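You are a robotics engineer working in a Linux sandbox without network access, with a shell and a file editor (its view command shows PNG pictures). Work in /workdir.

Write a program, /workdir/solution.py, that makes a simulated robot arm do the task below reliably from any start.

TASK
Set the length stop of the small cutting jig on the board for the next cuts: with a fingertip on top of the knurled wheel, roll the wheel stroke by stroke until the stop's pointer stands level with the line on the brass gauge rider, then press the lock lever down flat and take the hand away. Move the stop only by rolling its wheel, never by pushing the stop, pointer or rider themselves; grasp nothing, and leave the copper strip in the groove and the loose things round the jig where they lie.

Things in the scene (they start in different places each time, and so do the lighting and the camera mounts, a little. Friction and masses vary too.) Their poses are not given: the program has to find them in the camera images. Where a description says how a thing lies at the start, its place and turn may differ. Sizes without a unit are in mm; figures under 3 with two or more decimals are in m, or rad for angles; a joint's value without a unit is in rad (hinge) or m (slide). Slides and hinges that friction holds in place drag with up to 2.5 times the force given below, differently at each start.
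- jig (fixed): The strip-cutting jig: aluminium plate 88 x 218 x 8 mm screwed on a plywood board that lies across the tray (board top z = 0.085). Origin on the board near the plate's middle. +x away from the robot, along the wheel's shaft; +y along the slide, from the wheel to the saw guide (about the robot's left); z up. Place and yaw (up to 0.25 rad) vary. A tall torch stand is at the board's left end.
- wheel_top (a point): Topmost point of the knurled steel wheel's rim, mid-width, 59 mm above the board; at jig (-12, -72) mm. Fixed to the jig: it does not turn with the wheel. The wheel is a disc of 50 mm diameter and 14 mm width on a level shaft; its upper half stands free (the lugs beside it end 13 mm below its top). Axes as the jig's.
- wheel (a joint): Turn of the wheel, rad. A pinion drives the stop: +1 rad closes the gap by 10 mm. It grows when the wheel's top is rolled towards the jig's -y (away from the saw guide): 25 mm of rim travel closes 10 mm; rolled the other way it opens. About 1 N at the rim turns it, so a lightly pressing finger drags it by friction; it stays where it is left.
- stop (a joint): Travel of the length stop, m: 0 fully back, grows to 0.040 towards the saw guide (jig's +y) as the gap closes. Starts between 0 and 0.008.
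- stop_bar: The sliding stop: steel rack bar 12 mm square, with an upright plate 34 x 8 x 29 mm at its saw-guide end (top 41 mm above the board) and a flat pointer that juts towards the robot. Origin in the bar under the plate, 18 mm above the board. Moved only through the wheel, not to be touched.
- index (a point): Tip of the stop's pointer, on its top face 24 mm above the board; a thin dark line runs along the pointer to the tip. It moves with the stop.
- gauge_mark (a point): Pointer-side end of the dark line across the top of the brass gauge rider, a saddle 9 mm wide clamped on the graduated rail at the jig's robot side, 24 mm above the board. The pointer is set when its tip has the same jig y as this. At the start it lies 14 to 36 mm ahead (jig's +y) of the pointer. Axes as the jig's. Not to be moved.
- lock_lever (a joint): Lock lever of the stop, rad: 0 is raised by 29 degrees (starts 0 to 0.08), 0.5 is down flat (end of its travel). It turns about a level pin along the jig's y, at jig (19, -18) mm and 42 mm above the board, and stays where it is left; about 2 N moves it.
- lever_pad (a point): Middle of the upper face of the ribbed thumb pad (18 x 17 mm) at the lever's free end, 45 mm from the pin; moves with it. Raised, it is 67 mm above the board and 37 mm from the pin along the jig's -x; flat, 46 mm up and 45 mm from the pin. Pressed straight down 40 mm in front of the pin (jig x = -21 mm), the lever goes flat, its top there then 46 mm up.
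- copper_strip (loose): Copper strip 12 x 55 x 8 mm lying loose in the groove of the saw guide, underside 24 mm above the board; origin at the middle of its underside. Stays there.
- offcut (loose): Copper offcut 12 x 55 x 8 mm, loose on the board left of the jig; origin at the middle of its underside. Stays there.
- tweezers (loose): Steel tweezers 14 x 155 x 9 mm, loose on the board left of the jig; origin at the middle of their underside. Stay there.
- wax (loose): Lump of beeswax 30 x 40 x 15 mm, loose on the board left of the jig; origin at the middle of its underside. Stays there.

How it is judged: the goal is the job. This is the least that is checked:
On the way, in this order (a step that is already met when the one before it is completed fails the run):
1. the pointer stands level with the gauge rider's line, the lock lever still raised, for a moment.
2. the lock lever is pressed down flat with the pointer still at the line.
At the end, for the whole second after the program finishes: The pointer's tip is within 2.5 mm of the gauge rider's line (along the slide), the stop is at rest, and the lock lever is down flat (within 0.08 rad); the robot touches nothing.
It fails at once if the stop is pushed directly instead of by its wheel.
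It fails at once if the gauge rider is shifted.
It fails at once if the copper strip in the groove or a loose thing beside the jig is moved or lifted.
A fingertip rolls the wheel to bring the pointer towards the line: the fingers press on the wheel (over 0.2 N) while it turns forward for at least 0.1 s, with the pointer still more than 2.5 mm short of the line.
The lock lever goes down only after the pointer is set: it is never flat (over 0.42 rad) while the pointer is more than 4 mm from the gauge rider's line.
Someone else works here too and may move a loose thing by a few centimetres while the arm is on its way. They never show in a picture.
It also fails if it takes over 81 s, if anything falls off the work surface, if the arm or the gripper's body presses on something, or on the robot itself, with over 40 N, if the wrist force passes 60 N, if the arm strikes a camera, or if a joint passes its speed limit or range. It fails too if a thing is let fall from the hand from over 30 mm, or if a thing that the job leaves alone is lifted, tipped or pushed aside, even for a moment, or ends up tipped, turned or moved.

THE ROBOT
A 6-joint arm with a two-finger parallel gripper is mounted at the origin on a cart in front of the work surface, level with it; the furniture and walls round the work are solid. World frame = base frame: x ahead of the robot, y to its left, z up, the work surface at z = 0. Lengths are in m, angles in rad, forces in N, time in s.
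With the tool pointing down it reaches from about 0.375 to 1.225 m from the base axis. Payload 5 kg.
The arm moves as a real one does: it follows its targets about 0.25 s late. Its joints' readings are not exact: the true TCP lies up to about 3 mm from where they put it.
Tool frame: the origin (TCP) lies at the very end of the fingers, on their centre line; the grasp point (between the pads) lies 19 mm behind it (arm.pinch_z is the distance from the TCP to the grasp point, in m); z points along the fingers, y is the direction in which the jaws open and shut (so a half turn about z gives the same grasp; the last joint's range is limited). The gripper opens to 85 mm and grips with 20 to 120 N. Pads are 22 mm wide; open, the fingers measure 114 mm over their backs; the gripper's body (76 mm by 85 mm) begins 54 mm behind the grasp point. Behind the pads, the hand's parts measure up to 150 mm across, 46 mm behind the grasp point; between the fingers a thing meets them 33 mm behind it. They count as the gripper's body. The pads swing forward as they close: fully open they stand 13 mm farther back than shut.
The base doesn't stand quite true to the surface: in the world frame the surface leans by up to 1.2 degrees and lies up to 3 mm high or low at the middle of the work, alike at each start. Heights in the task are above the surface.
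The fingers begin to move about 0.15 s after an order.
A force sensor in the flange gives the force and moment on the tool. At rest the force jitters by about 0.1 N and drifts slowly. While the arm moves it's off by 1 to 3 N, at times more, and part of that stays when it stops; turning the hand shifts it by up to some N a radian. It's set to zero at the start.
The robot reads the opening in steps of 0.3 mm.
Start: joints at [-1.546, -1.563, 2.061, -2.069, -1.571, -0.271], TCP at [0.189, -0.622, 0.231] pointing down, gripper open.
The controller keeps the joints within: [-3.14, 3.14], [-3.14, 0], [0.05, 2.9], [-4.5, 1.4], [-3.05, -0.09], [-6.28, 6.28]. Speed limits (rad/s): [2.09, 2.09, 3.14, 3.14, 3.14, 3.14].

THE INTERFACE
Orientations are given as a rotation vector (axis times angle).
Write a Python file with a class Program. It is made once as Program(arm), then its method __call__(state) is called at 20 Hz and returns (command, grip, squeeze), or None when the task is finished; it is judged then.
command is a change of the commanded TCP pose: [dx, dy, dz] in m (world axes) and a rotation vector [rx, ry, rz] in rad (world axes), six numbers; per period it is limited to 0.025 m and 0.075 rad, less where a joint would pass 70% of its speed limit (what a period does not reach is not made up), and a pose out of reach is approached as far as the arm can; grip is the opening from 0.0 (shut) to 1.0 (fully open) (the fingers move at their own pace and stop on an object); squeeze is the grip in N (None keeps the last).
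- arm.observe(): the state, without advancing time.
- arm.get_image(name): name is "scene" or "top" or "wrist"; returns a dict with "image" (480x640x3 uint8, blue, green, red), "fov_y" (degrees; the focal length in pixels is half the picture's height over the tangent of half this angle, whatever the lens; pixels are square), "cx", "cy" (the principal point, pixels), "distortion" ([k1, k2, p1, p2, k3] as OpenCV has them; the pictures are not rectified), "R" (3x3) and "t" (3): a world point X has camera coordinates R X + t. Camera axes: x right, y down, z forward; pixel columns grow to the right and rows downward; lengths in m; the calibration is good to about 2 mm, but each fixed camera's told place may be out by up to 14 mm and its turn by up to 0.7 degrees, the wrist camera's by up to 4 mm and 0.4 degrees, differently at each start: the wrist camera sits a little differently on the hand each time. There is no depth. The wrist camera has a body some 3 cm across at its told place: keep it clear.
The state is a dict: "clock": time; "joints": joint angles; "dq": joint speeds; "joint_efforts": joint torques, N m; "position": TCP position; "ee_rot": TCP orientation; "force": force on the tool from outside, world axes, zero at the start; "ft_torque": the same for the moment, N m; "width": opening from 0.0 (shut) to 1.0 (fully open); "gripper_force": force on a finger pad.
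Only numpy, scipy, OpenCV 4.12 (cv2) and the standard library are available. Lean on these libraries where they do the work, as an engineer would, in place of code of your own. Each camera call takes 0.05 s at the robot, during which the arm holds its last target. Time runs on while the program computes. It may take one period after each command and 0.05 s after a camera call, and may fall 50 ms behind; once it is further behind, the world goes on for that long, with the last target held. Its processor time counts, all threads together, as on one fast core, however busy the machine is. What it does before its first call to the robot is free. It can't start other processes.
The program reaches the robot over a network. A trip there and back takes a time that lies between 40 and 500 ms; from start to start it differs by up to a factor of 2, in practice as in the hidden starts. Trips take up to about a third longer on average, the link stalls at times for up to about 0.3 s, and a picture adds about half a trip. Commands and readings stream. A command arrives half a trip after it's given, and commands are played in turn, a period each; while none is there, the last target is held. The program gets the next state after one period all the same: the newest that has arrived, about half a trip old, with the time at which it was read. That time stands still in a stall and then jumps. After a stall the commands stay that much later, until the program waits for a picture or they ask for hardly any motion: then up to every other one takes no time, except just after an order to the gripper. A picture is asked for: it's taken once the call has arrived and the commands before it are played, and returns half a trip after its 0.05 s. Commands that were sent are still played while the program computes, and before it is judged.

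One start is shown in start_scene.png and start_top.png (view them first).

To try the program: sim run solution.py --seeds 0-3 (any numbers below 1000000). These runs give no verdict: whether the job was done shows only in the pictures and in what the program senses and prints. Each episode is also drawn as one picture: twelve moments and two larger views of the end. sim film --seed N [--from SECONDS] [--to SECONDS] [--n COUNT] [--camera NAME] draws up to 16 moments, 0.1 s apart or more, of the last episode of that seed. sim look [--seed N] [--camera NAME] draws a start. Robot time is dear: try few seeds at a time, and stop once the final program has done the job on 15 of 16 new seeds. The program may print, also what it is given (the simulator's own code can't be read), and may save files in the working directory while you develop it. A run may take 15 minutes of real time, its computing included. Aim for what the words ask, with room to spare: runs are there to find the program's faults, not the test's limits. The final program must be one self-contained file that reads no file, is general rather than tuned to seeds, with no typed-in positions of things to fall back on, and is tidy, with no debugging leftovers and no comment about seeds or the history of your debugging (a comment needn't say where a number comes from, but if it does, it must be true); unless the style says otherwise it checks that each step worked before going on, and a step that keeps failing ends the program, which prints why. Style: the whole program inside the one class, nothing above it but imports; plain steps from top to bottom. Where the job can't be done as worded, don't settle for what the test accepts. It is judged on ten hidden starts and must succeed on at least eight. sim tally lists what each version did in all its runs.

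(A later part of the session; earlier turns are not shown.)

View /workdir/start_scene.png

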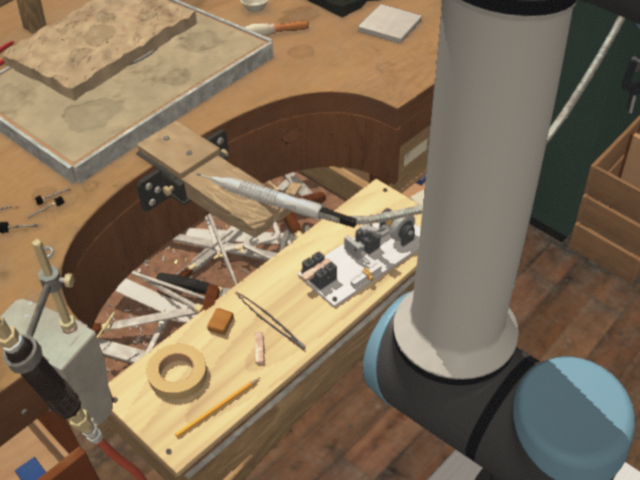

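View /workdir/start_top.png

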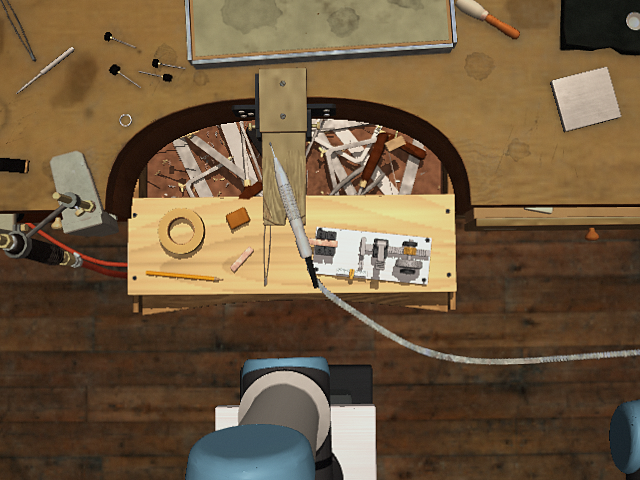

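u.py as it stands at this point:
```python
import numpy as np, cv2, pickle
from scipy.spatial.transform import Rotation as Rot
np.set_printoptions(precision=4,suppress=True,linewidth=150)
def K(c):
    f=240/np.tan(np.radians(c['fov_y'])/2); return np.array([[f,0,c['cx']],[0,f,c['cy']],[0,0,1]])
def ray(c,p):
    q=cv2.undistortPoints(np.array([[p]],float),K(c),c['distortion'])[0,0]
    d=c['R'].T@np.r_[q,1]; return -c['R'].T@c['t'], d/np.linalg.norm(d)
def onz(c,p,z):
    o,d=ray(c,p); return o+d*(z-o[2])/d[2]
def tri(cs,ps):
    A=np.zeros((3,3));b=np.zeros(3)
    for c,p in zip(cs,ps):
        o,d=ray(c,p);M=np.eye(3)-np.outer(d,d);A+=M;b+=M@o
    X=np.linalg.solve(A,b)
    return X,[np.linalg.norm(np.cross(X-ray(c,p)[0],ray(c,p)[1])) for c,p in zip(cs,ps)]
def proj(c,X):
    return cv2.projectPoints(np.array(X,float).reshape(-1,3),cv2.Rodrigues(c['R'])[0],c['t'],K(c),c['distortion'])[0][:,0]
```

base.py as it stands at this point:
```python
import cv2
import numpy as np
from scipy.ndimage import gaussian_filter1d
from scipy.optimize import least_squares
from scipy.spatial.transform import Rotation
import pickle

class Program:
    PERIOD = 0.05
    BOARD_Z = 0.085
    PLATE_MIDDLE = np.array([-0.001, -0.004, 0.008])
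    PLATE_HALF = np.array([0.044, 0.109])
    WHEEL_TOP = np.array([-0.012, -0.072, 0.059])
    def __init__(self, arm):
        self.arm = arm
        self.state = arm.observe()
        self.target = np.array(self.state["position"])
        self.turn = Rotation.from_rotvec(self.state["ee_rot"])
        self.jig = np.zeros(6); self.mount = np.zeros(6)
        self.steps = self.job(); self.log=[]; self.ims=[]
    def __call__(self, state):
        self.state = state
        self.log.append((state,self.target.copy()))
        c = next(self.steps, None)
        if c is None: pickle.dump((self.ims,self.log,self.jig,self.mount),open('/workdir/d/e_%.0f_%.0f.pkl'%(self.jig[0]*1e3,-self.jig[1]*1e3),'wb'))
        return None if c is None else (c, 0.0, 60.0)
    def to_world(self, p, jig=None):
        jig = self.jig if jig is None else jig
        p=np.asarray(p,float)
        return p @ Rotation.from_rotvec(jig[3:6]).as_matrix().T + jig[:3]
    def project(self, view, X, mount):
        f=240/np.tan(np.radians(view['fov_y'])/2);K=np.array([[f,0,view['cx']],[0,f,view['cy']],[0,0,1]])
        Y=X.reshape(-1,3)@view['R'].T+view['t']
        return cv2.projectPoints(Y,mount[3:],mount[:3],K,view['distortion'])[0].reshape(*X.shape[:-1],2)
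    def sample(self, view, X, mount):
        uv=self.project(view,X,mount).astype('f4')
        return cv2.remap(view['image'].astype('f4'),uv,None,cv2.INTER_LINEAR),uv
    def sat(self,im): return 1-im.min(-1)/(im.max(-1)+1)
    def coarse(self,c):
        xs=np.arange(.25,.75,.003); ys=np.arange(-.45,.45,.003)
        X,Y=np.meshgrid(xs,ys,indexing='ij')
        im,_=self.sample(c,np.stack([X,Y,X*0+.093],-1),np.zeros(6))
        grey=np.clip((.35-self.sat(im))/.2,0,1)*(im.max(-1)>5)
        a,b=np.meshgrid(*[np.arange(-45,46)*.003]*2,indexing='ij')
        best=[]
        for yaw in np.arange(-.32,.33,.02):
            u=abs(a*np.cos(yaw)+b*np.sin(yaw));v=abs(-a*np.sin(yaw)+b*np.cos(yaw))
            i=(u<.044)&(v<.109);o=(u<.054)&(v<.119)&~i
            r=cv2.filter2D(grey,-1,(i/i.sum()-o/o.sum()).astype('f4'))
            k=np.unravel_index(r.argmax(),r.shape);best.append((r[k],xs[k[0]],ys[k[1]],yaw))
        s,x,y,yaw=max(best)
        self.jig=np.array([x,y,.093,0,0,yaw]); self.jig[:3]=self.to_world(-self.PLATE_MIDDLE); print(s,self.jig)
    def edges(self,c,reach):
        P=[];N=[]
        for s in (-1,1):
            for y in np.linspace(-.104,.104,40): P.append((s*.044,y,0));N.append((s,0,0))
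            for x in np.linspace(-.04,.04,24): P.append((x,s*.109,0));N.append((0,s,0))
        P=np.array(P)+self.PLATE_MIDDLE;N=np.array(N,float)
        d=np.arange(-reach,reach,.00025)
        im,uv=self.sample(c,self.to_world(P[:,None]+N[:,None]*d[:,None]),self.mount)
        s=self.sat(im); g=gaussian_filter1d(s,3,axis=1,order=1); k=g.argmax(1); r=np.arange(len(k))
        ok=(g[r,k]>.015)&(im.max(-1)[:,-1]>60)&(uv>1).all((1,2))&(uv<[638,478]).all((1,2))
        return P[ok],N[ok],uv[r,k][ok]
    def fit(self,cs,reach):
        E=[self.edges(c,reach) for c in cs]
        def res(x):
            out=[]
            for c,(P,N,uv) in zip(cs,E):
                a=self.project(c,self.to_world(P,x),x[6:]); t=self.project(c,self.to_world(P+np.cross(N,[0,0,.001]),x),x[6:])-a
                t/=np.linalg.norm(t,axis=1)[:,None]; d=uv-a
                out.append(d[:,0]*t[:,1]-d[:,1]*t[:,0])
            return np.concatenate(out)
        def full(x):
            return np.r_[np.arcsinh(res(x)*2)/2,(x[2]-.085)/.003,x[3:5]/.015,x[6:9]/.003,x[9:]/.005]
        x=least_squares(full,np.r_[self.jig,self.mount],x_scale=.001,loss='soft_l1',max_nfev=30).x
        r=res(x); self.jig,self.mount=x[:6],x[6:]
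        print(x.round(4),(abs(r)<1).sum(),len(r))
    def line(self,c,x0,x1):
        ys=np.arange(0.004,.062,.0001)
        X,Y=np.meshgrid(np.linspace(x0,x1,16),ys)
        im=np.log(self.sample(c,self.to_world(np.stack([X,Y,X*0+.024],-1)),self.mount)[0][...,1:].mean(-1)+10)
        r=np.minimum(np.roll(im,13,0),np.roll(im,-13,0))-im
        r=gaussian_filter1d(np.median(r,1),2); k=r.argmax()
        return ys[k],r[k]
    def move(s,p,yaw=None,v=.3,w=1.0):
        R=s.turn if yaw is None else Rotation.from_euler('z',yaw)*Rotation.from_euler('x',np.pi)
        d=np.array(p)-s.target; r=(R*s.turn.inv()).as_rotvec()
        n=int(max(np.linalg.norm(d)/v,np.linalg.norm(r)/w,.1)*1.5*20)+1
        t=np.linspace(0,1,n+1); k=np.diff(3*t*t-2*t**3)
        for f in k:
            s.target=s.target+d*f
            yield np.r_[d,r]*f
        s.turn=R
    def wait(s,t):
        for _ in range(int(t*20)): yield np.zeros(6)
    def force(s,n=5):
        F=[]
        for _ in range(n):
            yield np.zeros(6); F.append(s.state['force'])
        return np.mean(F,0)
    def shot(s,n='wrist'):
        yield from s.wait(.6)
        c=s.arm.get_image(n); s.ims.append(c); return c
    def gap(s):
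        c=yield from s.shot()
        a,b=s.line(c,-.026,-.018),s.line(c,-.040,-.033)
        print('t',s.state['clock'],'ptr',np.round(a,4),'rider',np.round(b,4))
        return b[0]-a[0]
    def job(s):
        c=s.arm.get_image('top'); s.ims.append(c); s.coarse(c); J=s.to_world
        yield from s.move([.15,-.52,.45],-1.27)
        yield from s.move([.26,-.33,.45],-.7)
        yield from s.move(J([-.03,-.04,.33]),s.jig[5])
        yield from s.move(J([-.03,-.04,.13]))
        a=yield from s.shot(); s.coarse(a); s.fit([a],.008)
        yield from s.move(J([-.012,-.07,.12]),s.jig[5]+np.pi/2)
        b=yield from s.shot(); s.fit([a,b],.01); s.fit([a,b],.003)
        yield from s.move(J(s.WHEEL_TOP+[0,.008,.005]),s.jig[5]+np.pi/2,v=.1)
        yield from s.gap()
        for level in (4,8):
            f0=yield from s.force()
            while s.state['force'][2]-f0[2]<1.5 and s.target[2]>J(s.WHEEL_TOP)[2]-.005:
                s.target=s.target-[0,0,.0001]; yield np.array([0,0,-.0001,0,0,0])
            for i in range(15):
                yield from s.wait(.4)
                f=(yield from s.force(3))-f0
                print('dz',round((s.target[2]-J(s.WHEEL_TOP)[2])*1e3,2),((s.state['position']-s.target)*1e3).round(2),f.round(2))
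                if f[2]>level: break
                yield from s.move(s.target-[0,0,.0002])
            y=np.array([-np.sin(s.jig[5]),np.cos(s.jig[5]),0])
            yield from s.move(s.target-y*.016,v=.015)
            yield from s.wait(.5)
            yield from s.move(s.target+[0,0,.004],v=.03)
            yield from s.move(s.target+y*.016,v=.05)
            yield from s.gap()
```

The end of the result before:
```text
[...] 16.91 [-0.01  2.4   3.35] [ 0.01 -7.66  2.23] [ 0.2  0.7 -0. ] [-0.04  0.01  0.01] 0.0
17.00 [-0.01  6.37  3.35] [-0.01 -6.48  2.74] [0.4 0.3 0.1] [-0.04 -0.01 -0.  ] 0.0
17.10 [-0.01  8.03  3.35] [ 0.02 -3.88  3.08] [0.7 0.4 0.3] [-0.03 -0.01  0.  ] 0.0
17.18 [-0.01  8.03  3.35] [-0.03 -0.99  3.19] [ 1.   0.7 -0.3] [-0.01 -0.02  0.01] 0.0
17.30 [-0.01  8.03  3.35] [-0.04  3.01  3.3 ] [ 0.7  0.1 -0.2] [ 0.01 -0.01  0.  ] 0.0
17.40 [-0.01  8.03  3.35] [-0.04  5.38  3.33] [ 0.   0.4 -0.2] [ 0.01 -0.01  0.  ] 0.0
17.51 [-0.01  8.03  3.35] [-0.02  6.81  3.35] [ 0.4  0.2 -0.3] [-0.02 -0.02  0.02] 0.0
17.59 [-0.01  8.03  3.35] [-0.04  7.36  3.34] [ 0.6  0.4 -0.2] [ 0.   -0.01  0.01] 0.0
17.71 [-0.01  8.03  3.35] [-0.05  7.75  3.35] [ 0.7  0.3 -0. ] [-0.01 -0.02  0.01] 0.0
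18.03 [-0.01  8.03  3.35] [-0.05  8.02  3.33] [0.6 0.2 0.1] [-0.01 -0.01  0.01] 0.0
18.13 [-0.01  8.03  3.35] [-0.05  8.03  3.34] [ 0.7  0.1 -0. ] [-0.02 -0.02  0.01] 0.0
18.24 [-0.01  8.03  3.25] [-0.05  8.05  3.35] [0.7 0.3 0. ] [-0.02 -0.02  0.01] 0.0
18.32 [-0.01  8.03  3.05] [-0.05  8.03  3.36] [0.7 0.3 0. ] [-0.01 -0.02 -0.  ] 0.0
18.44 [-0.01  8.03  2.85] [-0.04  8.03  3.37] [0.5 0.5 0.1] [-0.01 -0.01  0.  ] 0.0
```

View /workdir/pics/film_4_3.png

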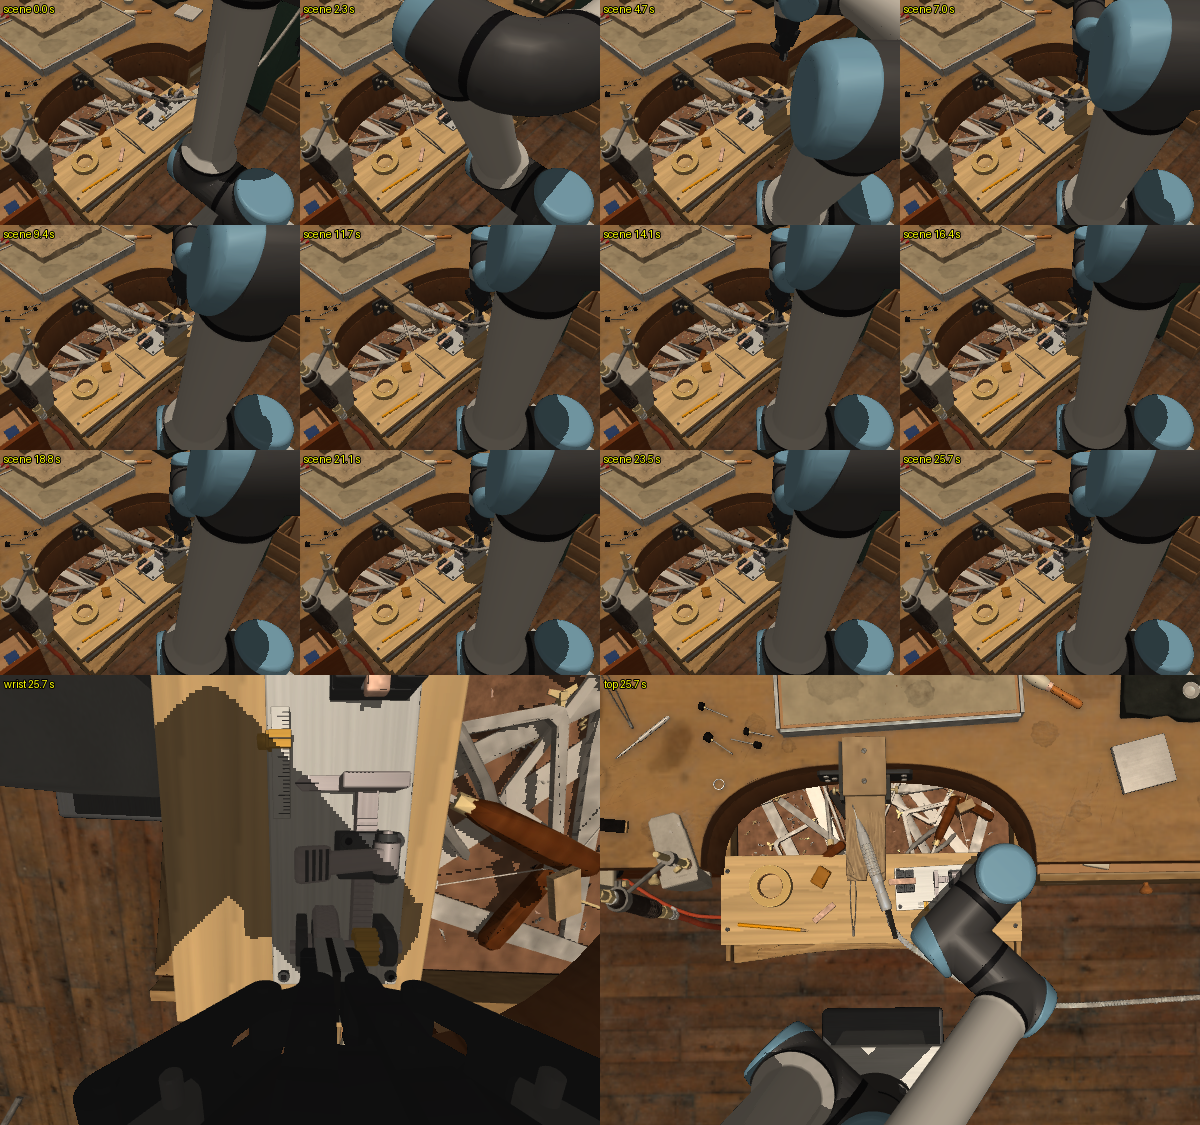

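```bash
cd /workdir; cat > solution.py <<'E'
import cv2
import numpy as np
from scipy.ndimage import gaussian_filter1d
from scipy.optimize import least_squares
from scipy.spatial.transform import Rotation


class Program:
    """Rolls the jig's length stop up to the gauge line, then locks it.

    The steps are generators that yield one arm command per period. The fingers stay
    shut and point down. Units are m, rad, N and s.
    """

    PERIOD = 0.05
    TRAVEL_Z = 0.45                 # clears the bench and the flexible shaft
    BOARD_Z = 0.085

    # The jig, in its own frame.
    PLATE_MIDDLE = np.array([-0.001, -0.004, 0.008])
    PLATE_HALF = np.array([0.044, 0.109])
    WHEEL_TOP = np.array([-0.012, -0.072, 0.059])
    LEVER_FLAT = np.array([-0.021, -0.018, 0.046])
    LINES_Z = 0.024
    STOP_PER_RIM = 0.4

    # Turn of the hand from the jig's x: where the wrist camera and the pads' width point.
    ACROSS = 0.0
    ALONG = np.pi / 2

    STROKE = 0.016                  # keeps the wheel's top under the 22 mm wide fingertip
    LIFT = 0.004
    TOLERANCE = 0.0005
    STIFFNESS = 14000.0             # of the arm against the jig
    ROLL_BY = 62.0                  # leaves time for the lever

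    def __init__(self, arm):
        self.arm = arm
        self.state = arm.observe()
        self.target = np.array(self.state["position"])
        self.target_turn = Rotation.from_rotvec(self.state["ee_rot"])
        self.jig = np.zeros(6)      # place and rotation vector in the world
        self.mount = np.zeros(6)    # correction to the wrist camera's told pose
        self.steps = self.job()

    def __call__(self, state):
        self.state = state
        command = next(self.steps, None)
        return None if command is None else (command, 0.0, 60.0)

    # ---------------------------------------------------------------- the steps

    def job(self):
        try:
            yield from self.go_over_jig()
            yield from self.measure_jig()
            yield from self.find_wheel_height()
            yield from self.roll_stop_to_line()
            yield from self.press_lever()
            yield from self.take_hand_away()
        except RuntimeError as reason:
            print(f"Stopped: {reason}")
            yield from self.move(self.target + [0, 0, 0.03], speed=0.05)
            yield from self.wait(0.6)

    def go_over_jig(self):
        """Find the jig from the top camera, rise, and cross to it high up."""
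        yield from self.find_plate("top")
        yield from self.move([*(0.83 * self.target[:2]), self.TRAVEL_Z])
        over = self.to_world([-0.025, -0.045, self.TRAVEL_Z - self.BOARD_Z])
        yield from self.move(over, self.ACROSS)
        yield from self.find_plate("wrist")

    def measure_jig(self):
        """Fit the plate in two close views; a quarter turn apart, they also show the camera's offset."""
        close = self.to_world([-0.025, -0.045, 0.13])
        yield from self.move([*close[:2], self.target[2]], self.ACROSS)
        yield from self.move(close)
        views = [(yield from self.look())]
        self.fit_plate(views, reach=0.009)
        yield from self.move(close, self.ALONG)
        views.append((yield from self.look()))
        self.fit_plate(views, reach=0.009)
        on_outline = self.fit_plate(views, reach=0.003)
        if on_outline < 110:
            raise RuntimeError(f"only {on_outline} edge points fit the jig's plate")

    def find_wheel_height(self):
        """Touch the wheel's top and correct the jig's height by it."""
        top = self.to_world(self.WHEEL_TOP)
        yield from self.move(top + [0, 0, 0.025], self.ALONG, speed=0.15)
        yield from self.move(top + [0, 0, 0.006], speed=0.06)
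        yield from self.settle()
        height = yield from self.touch_down(force=2.0, lowest=top[2] - 0.006)
        if height is None:
            raise RuntimeError("the fingertip did not meet the wheel")
        self.height_error = height - top[2]
        yield from self.move([*top[:2], height + self.LIFT], speed=0.03)

    def roll_stop_to_line(self):
        """Stroke the wheel, reading the gap after each stroke, until the pointer is level."""
        press = 6.0
        pointer, rider = yield from self.read_lines((0.005, 0.020), (0.018, 0.056))
        print(f"The pointer starts {1000 * (rider - pointer):.1f} mm short of the line")
        slips = 0
        while abs(rider - pointer) > self.TOLERANCE:
            if self.state["clock"] > self.ROLL_BY:
                raise RuntimeError(f"out of time, {1000 * (rider - pointer):.1f} mm from the line")
            rim = np.clip((rider - pointer) / self.STOP_PER_RIM, -self.STROKE, self.STROKE)
            yield from self.stroke(rim, press)
            before, expected = pointer, rim * self.STOP_PER_RIM
            low, high = sorted((before, before + expected))
            pointer, rider = yield from self.read_lines((low - 0.002, high + 0.002),
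                                                        (rider - 0.002, rider + 0.002))
            print(f"Stroke of {1000 * rim:.1f} mm: gap now {1000 * (rider - pointer):.1f} mm")
            if (pointer - before) / expected < 0.6:
                slips += 1
                press += 2.5
                if slips > 3:
                    raise RuntimeError("the fingertip keeps slipping on the wheel")
        self.line = rider

    def stroke(self, rim, press):
        """Drag the wheel's top by `rim` towards the jig's -y, lift, and come back over it."""
        start = self.touch_point(self.WHEEL_TOP + [0, self.STROKE / 2 * np.sign(rim), 0])
        drag = -rim * np.array([-np.sin(self.jig[5]), np.cos(self.jig[5]), 0])
        yield from self.move(start + [0, 0, self.LIFT], speed=0.05)
        yield from self.settle()
        free = yield from self.upward_force()
        yield from self.move(start - [0, 0, press / self.STIFFNESS], speed=0.02)
        for _ in range(5):
            yield from self.wait(0.55)
            lacking = press - ((yield from self.upward_force()) - free)
            if abs(lacking) < 2.0:
                break
            deeper = min(lacking / self.STIFFNESS, 0.0005)
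            self.height_error -= deeper
            yield from self.move(self.target - [0, 0, deeper])
        else:
            raise RuntimeError("the fingertip does not bear steadily on the wheel")
        yield from self.move(self.target + drag, speed=0.025)
        yield from self.wait(0.3)
        yield from self.move(self.target + [0, 0, self.LIFT], speed=0.03)
        yield from self.wait(0.15)
        yield from self.move(self.target - drag, speed=0.06)

    def press_lever(self):
        """Press the lever until its end of travel is felt at the height where it lies flat."""
        flat = self.touch_point(self.LEVER_FLAT)
        yield from self.move(self.target + [0, 0, 0.025], speed=0.1)
        yield from self.move(flat + [0, 0, 0.04], self.ACROSS, speed=0.1)
        yield from self.move(flat + [0, 0, 0.028], speed=0.06)
        yield from self.move(flat + [0, 0, 0.002], speed=0.025)
        yield from self.wait(0.6)
        for _ in range(3):
            height = yield from self.touch_down(force=5.0, lowest=flat[2] - 0.003)
            if height is None:
                raise RuntimeError("the fingertip did not meet the lever's end of travel")
            if height < flat[2] + 0.0015:
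                print(f"Lever pressed down to {1000 * (height - flat[2]):+.1f} mm from flat")
                return
        raise RuntimeError("the lever stays short of flat")

    def take_hand_away(self):
        """Lift off the lever, check that the pointer has stayed, and withdraw."""
        yield from self.move(self.target + [0, 0, 0.035], speed=0.06)
        near_line = (self.line - 0.004, self.line + 0.004)
        pointer, rider = yield from self.read_lines(near_line, near_line)
        if abs(rider - pointer) > 0.002:
            raise RuntimeError(f"the pointer is locked {1000 * (rider - pointer):.1f} mm off the line")
        yield from self.move(self.to_world([-0.015, -0.045, 0.13]), speed=0.15)
        yield from self.move(self.target + [0, 0, 0.1])
        yield from self.settle()
        print(f"Done: locked with a gap of {1000 * (rider - pointer):.1f} mm")

    # ---------------------------------------------------------------- moving and feeling

    def move(self, place, heading=None, speed=0.3):
        """Ease along a straight line at mean `speed` / 1.5, turning the hand to `heading` on the jig."""
        turn = self.target_turn
        if heading is not None:
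            turn = Rotation.from_euler("xz", [np.pi, self.jig[5] + heading])
        shift = np.asarray(place) - self.target
        spin = (turn * self.target_turn.inv()).as_rotvec()
        duration = 1.5 * max(np.linalg.norm(shift) / speed, np.linalg.norm(spin) / 1.2)
        phase = np.linspace(0, 1, int(duration / self.PERIOD) + 2)
        for share in np.diff(3 * phase ** 2 - 2 * phase ** 3):
            self.target = self.target + share * shift
            yield share * np.r_[shift, spin]
        self.target_turn = turn

    def wait(self, seconds):
        for _ in range(round(seconds / self.PERIOD)):
            yield np.zeros(6)

    def settle(self):
        """Wait until the free hand has come to its target."""
        for _ in range(60):
            off = np.linalg.norm(self.state["position"] - self.target)
            askew = (Rotation.from_rotvec(self.state["ee_rot"]) * self.target_turn.inv()).magnitude()
            if off < 0.0003 and askew < 0.002:
                return
            yield np.zeros(6)
        raise RuntimeError("the hand does not reach its target")

    def upward_force(self):
        readings = []
        for _ in range(3):
            yield np.zeros(6)
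            readings.append(self.state["force"][2])
        return np.mean(readings)

    def touch_down(self, force, lowest):
        """Creep down until the force rises by `force`; return the tip's height then, or None."""
        before = yield from self.upward_force()
        for _ in range(240):
            height = self.state["position"][2]
            if self.state["force"][2] - before > force:
                return height
            if height < lowest:
                break
            # A target never far below the last reading bounds the force when the link stalls.
            if height - self.target[2] < 0.0008:
                yield from self.move(self.target - [0, 0, 0.0001])
            else:
                yield np.zeros(6)
        return None

    def touch_point(self, point):
        """Where the fingertip meets a point of the jig, with the height as felt at the wheel."""
        return self.to_world(point) + [0, 0, self.height_error]

    # ---------------------------------------------------------------- seeing

    def look(self, camera="wrist"):
        yield from self.settle()
        return self.arm.get_image(camera)

    def find_plate(self, camera):
        """Place the jig roughly: a grey rectangle of the plate's size with coloured wood round it."""
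        cell = 0.003
        plate_z = self.BOARD_Z + self.PLATE_MIDDLE[2]
        x, y = np.meshgrid(np.arange(0.25, 0.75, cell), np.arange(-0.45, 0.45, cell), indexing="ij")
        plane = np.dstack([x, y, np.full_like(x, plate_z)])
        patch = np.dstack(np.mgrid[-45:46, -45:46]) * cell
        for _ in range(3):
            colour, _ = self.sample((yield from self.look(camera)), plane)
            grey = np.clip((0.35 - self.saturation(colour)) / 0.2, 0, 1) * (colour.max(-1) > 5)
            matches = []
            for yaw in np.arange(-0.32, 0.33, 0.02):
                axes = Rotation.from_euler("z", yaw).as_matrix()[:2, :2]
                outside = (np.abs(patch @ axes) - self.PLATE_HALF).max(-1)
                plate, border = outside < 0, (outside >= 0) & (outside < 0.01)
                fit = cv2.filter2D(grey, -1, plate / plate.sum() - border / border.sum())
                matches.append((fit.max(), x.flat[fit.argmax()], y.flat[fit.argmax()], yaw))
            score, middle_x, middle_y, yaw = max(matches)
            if score > 0.5:
                self.jig = np.array([middle_x, middle_y, plate_z, 0, 0, yaw])
                self.jig[:3] = self.to_world(-self.PLATE_MIDDLE)
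                return
        raise RuntimeError(f"the {camera} camera does not show the jig's plate")

    def plate_edges(self, view, reach):
        """Points of the plate's outline, its direction there, and the pixels where grey turns to wood."""
        half_x, half_y = self.PLATE_HALF
        outline = []
        for side in (-1, 1):
            outline += [(side * half_x, y * half_y, 0, side, 0, 0) for y in np.linspace(-0.95, 0.95, 40)]
            outline += [(x * half_x, side * half_y, 0, 0, side, 0) for x in np.linspace(-0.9, 0.9, 24)]
        points, normals = np.hsplit(np.array(outline), 2)
        points = points + self.PLATE_MIDDLE
        outward = np.arange(-reach, reach, 0.00025)[:, None]
        colour, pixels = self.sample(view, self.to_world(points[:, None] + normals[:, None] * outward))
        rise = gaussian_filter1d(self.saturation(colour), 3, axis=1, order=1)
        seen = ((rise.max(1) > 0.015) & (colour[:, -1].max(-1) > 60)
                & ((pixels > 1) & (pixels < [638, 478])).all((1, 2)))
        found = pixels[np.arange(len(points)), rise.argmax(1)]
        return points[seen], np.cross(normals[seen], [0, 0, 0.001]), found[seen]

    def fit_plate(self, views, reach):
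        """Refine the jig's pose and the camera's mount; return how many edge points then fit."""
        edges = [self.plate_edges(view, reach) for view in views]
        if min(len(points) for points, _, _ in edges) < 40:
            raise RuntimeError("too little of the plate's outline shows")

        def misses(guess):
            jig, mount = guess[:6], guess[6:]
            distances = []
            for view, (points, along, found) in zip(views, edges):
                here = self.project(view, self.to_world(points, jig), mount)
                line = self.project(view, self.to_world(points + along, jig), mount) - here
                miss = found - here
                distances.append((miss[:, 0] * line[:, 1] - miss[:, 1] * line[:, 0]) / np.hypot(*line.T))
            return np.concatenate(distances)

        def cost(guess):
            # Stray edge points count little; height, lean and mount stay near what is told.
            return np.r_[np.arcsinh(2 * misses(guess)) / 2, (guess[2] - self.BOARD_Z) / 0.003,
                         guess[3:5] / 0.015, guess[6:9] / 0.003, guess[9:] / 0.005]

        best = least_squares(cost, np.r_[self.jig, self.mount], x_scale=0.001,
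                             loss="soft_l1", max_nfev=30).x
        self.jig, self.mount = best[:6], best[6:]
        return int((np.abs(misses(best)) < 1).sum())

    def read_lines(self, pointer_span, rider_span):
        """The jig y of the pointer's line and of the rider's line, each sought within its span."""
        for _ in range(3):
            view = yield from self.look()
            # The pointer's line ends part-way along it, unlike a thin shadow beside the pointer.
            pointer_y, at_tip, _ = self.dark_lines(view, (-0.026, -0.018), pointer_span)
            _, at_root, _ = self.dark_lines(view, (-0.013, -0.006), pointer_span)
            pointer = at_tip - np.maximum(at_root, 0)
            # The rider's line has brass on both sides, unlike the rail's graduations.
            rider_y, on_rail, flanks = self.dark_lines(view, (-0.040, -0.033), rider_span)
            rider = on_rail * (flanks > 0.3)
            if min(pointer.max(), rider.max()) > 0.1:
                return pointer_y[pointer.argmax()], rider_y[rider.argmax()]
            yield from self.move(self.target + [0, 0, 0.004], speed=0.03)
        raise RuntimeError("the lines on the pointer and the rider cannot be made out")

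    def dark_lines(self, view, x_span, y_span):
        """For each jig y: how much darker a strip along x is than both its flanks, and their saturation."""
        y = np.arange(*y_span, 0.0001)
        grid_x, grid_y = np.meshgrid(np.linspace(*x_span, 16), y)
        colours = []
        for aside in (0, -0.0013, 0.0013):
            strip = np.dstack([grid_x, grid_y + aside, np.full_like(grid_x, self.LINES_Z)])
            colours.append(self.sample(view, self.to_world(strip))[0])
        colours = np.array(colours)
        light = np.log(colours[..., 1:].mean(-1) + 10)
        darkness = gaussian_filter1d(np.median(light[1:].min(0) - light[0], axis=1), 2)
        return y, darkness, np.median(self.saturation(colours[1:]).min(0), axis=1)

    def to_world(self, points, jig=None):
        jig = self.jig if jig is None else jig
        return np.asarray(points) @ Rotation.from_rotvec(jig[3:]).as_matrix().T + jig[:3]

    def sample(self, view, points):
        """The colours and pixels that a picture shows at a grid of world points."""
        pixels = self.project(view, points, self.mount).astype(np.float32)
        return cv2.remap(view["image"].astype(np.float32), pixels, None, cv2.INTER_LINEAR), pixels

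    @staticmethod
    def project(view, points, mount):
        focal = view["image"].shape[0] / 2 / np.tan(np.radians(view["fov_y"]) / 2)
        matrix = np.array([[focal, 0, view["cx"]], [0, focal, view["cy"]], [0, 0, 1]])
        in_camera = points.reshape(-1, 3) @ view["R"].T + view["t"]
        pixels, _ = cv2.projectPoints(in_camera, mount[3:], mount[:3], matrix, view["distortion"])
        return pixels.reshape(*points.shape[:-1], 2)

    @staticmethod
    def saturation(colour):
        return 1 - colour.min(-1) / (colour.max(-1) + 1)
E
python3 - <<'E'
s=open('/workdir/solution.py').read()
s=s.replace("""        self.steps = self.job()
""","""        self.height_error = 0.0     # the wheel's height as felt, less its height as seen
        self.line = None            # jig y of the rider's line
        self.steps = self.job()
""").replace("Ease along a straight line at mean `speed` / 1.5, turning","Ease along a straight line, no faster than `speed`, turning")
open('/workdir/solution.py','w').write(s)
E
cat > hook.txt <<'E'

import pickle
_P=Program
class Program(_P):
    def __init__(s,arm):
        s.log=[];s.ims=[];super().__init__(arm)
    def look(s,camera='wrist'):
        v=yield from super().look(camera); s.ims.append(v); return v
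    def fit_plate(s,views,reach):
        n=super().fit_plate(views,reach)
        if reach<.005: print('fit',n,s.jig.round(4).tolist(),s.mount.round(4).tolist(),s.state['clock'])
        return n
    def touch_down(s,force,lowest):
        h=yield from super().touch_down(force,lowest); print('touch',None if h is None else round((h-lowest)*1e3,2),s.state['clock']); return h
    def __call__(s,st):
        r=super().__call__(st); s.log.append((st,s.target.copy()))
        if r is None:
            f='/workdir/d/s_%.0f_%.0f.pkl'%(s.jig[0]*1e4,-s.jig[1]*1e4); print(f,s.height_error)
            pickle.dump((s.ims,s.log,s.jig,s.mount),open(f,'wb'))
        return r
E
cat solution.py hook.txt > dev.py; sim run dev.py --seeds 0-1
```

```text
seed 0: ran (44.53 s, 0.14 s of it while the program computed)
  peaks (forces smoothed over 0.04 s; joint_speed as a share of its limit): {'wrist_N': 20.87, 'joint_speed': 0.36}
  printed:
    fit 192 [0.4742, -0.1799, 0.0855, 0.0002, 0.0004, -0.2417] [0.0013, 0.002, -0.0001, -0.0017, -0.0011, -0.0005] 9.2833
    touch 6.61 14.3917
    The pointer starts 23.5 mm short of the line
    Stroke of 16.0 mm: gap now 17.0 mm
    Stroke of 16.0 mm: gap now 10.9 mm
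    Stroke of 16.0 mm: gap now 4.5 mm
    Stroke of 11.2 mm: gap now 0.1 mm
    touch 2.95 39.5917
    Lever pressed down to -0.0 mm from flat
    Done: locked with a gap of -0.1 mm
    /workdir/d/s_4742_1799.pkl 0.000613765185784515
seed 1: ran (43.53 s, 0.17 s of it while the program computed)
  peaks (forces smoothed over 0.04 s; joint_speed as a share of its limit): {'wrist_N': 19.02, 'joint_speed': 0.37}
  printed:
    fit 194 [0.4643, -0.1762, 0.0849, -0.0016, -0.0035, 0.2253] [-0.0017, 0.0017, 0.0005, -0.001, -0.0019, -0.0001] 9.475
    touch 7.31 14.1917
    The pointer starts 19.9 mm short of the line
    Stroke of 16.0 mm: gap now 13.4 mm
    Stroke of 16.0 mm: gap now 7.1 mm
    Stroke of 16.0 mm: gap now 0.7 mm
    Stroke of 1.8 mm: gap now -0.2 mm
    touch 2.92 38.3667
    Lever pressed down to -0.1 mm from flat
    Done: locked with a gap of -0.2 mm
    /workdir/d/s_4643_1762.pkl 0.0013149618397221563
seed 0 drawn, picture: /workdir/pics/film_6_0.png
seed 1 drawn, picture: /workdir/pics/film_6_1.png
2 run
```

```bash
cd /workdir; cat > an.py <<'E'
from u import *
import sys
rows=[]
for f in sys.argv[1:]:
    ims,log,j,m=pickle.load(open(f,'rb'))
    R=Rot.from_rotvec(j[3:]).as_matrix()
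    T=np.array([s['clock'] for s,_ in log]);P=(np.array([s['position'] for s,_ in log])-j[:3])@R*1e3;F=np.array([s['force'] for s,_ in log])
    g=np.full((220,900,3),255,'u1')
    for v in (0,5,10,15,20): cv2.line(g,(0,200-v*8),(900,200-v*8),(220,220,220))
    cv2.polylines(g,[np.c_[T*12,200-F[:,2]*8].astype('i4')],False,(0,0,255))
    cv2.polylines(g,[np.c_[T*12,200-(P[:,2]-40)*4].astype('i4')],False,(255,0,0))
    cv2.putText(g,f,(5,15),0,.5,(0,0,0))
    out=[g]
    D=Rot.from_rotvec(m[3:]).as_matrix()
    for c in (ims[4],ims[-2],ims[-1]):
        c=dict(c,R=D@c['R'],t=D@c['t']+m[:3])
        X,Y=np.meshgrid(np.arange(300)/3000-.055,.065-np.arange(220)/3000*1.3)
        uv=proj(c,np.stack([X,Y,X*0+.024],-1).reshape(-1,3)@R.T+j[:3]).reshape(220,300,2).astype('f4')
        out.append(cv2.remap(c['image'],uv,None,cv2.INTER_CUBIC))
    rows.append(np.hstack(out))
cv2.imwrite('m.png',np.vstack(rows))
E
python3 an.py d/s_*.pkl; sim film --seed 0 --from 33 --to 43 --n 8 --camera wrist
```

View /workdir/m.png

View /workdir/pics/film_6_0.png

```text
picture: /workdir/pics/part_1_0.png
```

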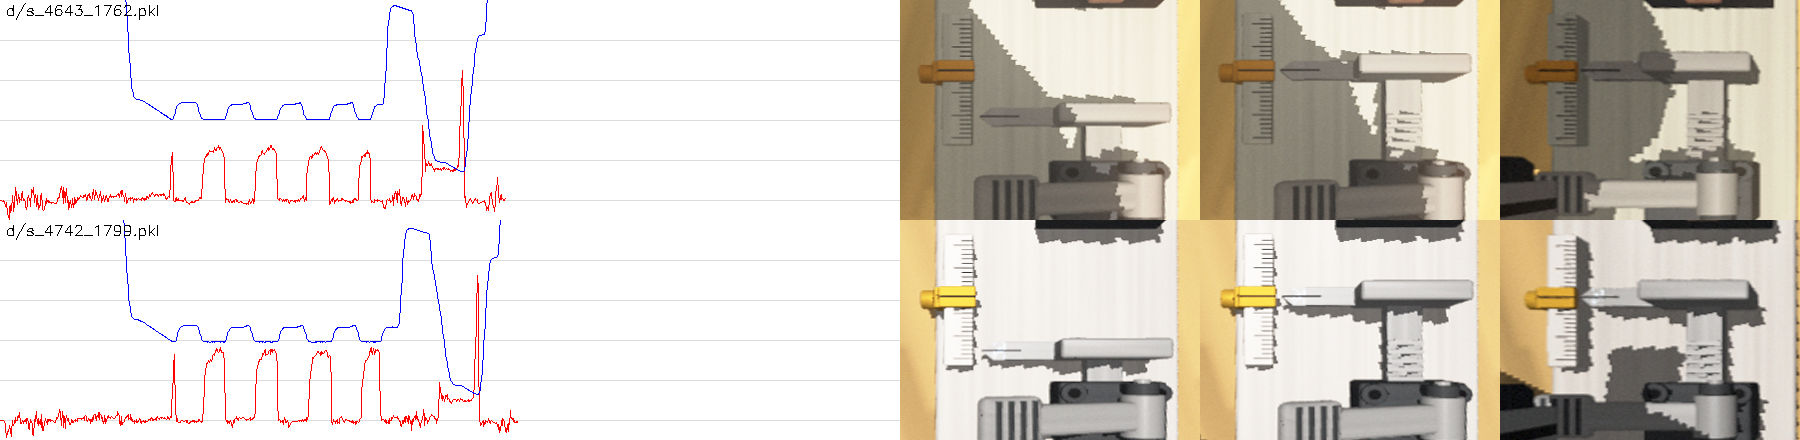

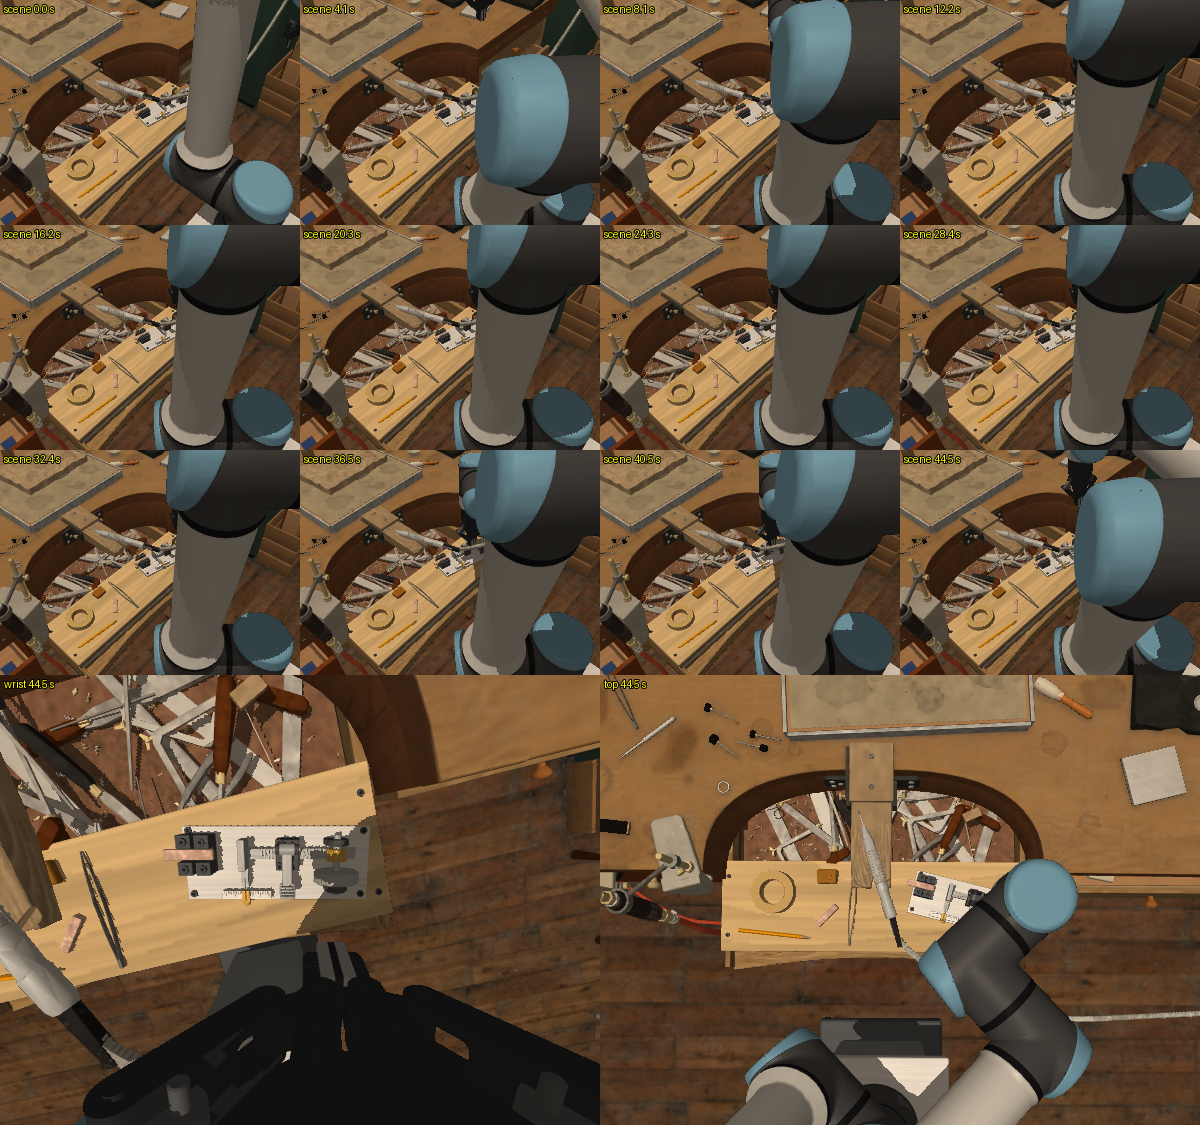

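```bash
cd /workdir; python3 - <<'E'
s=open('solution.py').read()
def rep(a,b):
    global s
    assert s.count(a)==1,a
    s=s.replace(a,b)
rep("""        yield from self.move([*top[:2], height + self.LIFT], speed=0.03)
""","""        yield from self.lift_off_wheel()
""")
rep('''towards the jig's -y, lift, and come back over it."""
        start = self.touch_point(self.WHEEL_TOP + [0, self.STROKE / 2 * np.sign(rim), 0])
''','''towards the jig's -y, pressing with about `press`."""
        start = self.touch_point(self.WHEEL_TOP + [0, self.STROKE / 2 + min(rim, 0), 0])
''')
rep("""        yield from self.wait(0.3)
        yield from self.move(self.target + [0, 0, self.LIFT], speed=0.03)
        yield from self.wait(0.15)
        yield from self.move(self.target - drag, speed=0.06)
""",'''        yield from self.wait(0.3)
        yield from self.lift_off_wheel()

    def lift_off_wheel(self):
        """Rise and go to where a forward stroke begins; the camera sees both lines from there."""
        yield from self.move(self.target + [0, 0, self.LIFT], speed=0.03)
        yield from self.wait(0.15)
        ready = self.touch_point(self.WHEEL_TOP + [0, self.STROKE / 2, self.LIFT])
        yield from self.move(ready, speed=0.06)
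''')
open('solution.py','w').write(s)
E
cat > chk.py <<'E'
from u import *
import glob
from solution import Program
rows=[]
for f in glob.glob('d/s_*.pkl')+glob.glob('d/e_*.pkl'):
    ims,log,j,m=pickle.load(open(f,'rb'))
    p=Program.__new__(Program);p.jig=j;p.mount=m
    print(f)
    for v in ims[(4 if 's_' in f else 3):]:
        y,a,_=p.dark_lines(v,(-.026,-.018),(.005,.056));b=p.dark_lines(v,(-.013,-.006),(.005,.056))[1];a=a-np.maximum(b,0)
        _,r,fl=p.dark_lines(v,(-.04,-.033),(.005,.056));r=r*(fl>.3)
        o=[]
        for q in (a,r):
            k=q.argmax();o+=[y[k]*1e3,q[k],q[abs(y-y[k])>.0012].max()]
        print(np.round(o,2),fl[k].round(2))
    if 's_' in f:
        row=[]
        for v,z in ((ims[2],.067),(ims[-2],.067),(ims[-1],.046)):
            X,Y=np.meshgrid(np.arange(500)/6000-.05,.005-np.arange(280)/6000)
            im=p.sample(v,p.to_world(np.dstack([X,Y,X*0+z])))[0].astype('u1')
            cx=-18 if z>.05 else -26
            cv2.rectangle(im,((cx-9+50)*6,int((5+18-8.5)*6)),((cx+9+50)*6,int((5+18+8.5)*6)),(0,0,255))
            row.append(im)
        rows.append(np.hstack(row))
cv2.imwrite('m.png',np.vstack(rows))
E
python3 chk.py
```

View /workdir/m.png

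```text
d/s_4742_1799.pkl
[ 8.7   0.34  0.   32.2   0.83 -0.  ] 0.65
[15.2   0.34  0.01 32.2   0.67 -0.  ] 0.66
[21.4   0.33  0.01 32.3   0.66 -0.  ] 0.66
[27.7   0.36  0.   32.2   0.56 -0.  ] 0.66
[32.2   0.6   0.01 32.3   0.56 -0.  ] 0.66
[31.8   0.4   0.02 31.7   0.48  0.01] 0.74
d/s_4643_1762.pkl
[14.8   0.3   0.04 34.7   0.53 -0.  ] 0.66
[21.3   0.4   0.01 34.7   0.43 -0.  ] 0.68
[27.6   0.32  0.   34.7   0.44 -0.  ] 0.68
[34.1   0.42  0.01 34.8   0.5  -0.  ] 0.69
[34.9   0.38  0.03 34.7   0.45 -0.  ] 0.69
[34.8   0.42  0.02 34.6   0.5  -0.  ] 0.77
d/e_490_156.pkl
[ 8.5   0.42  0.01 44.2   0.54 -0.  ] 0.68
[14.9   0.39  0.01 44.2   0.59 -0.  ] 0.68
[21.5   0.46  0.06 44.2   0.53 -0.  ] 0.67
```

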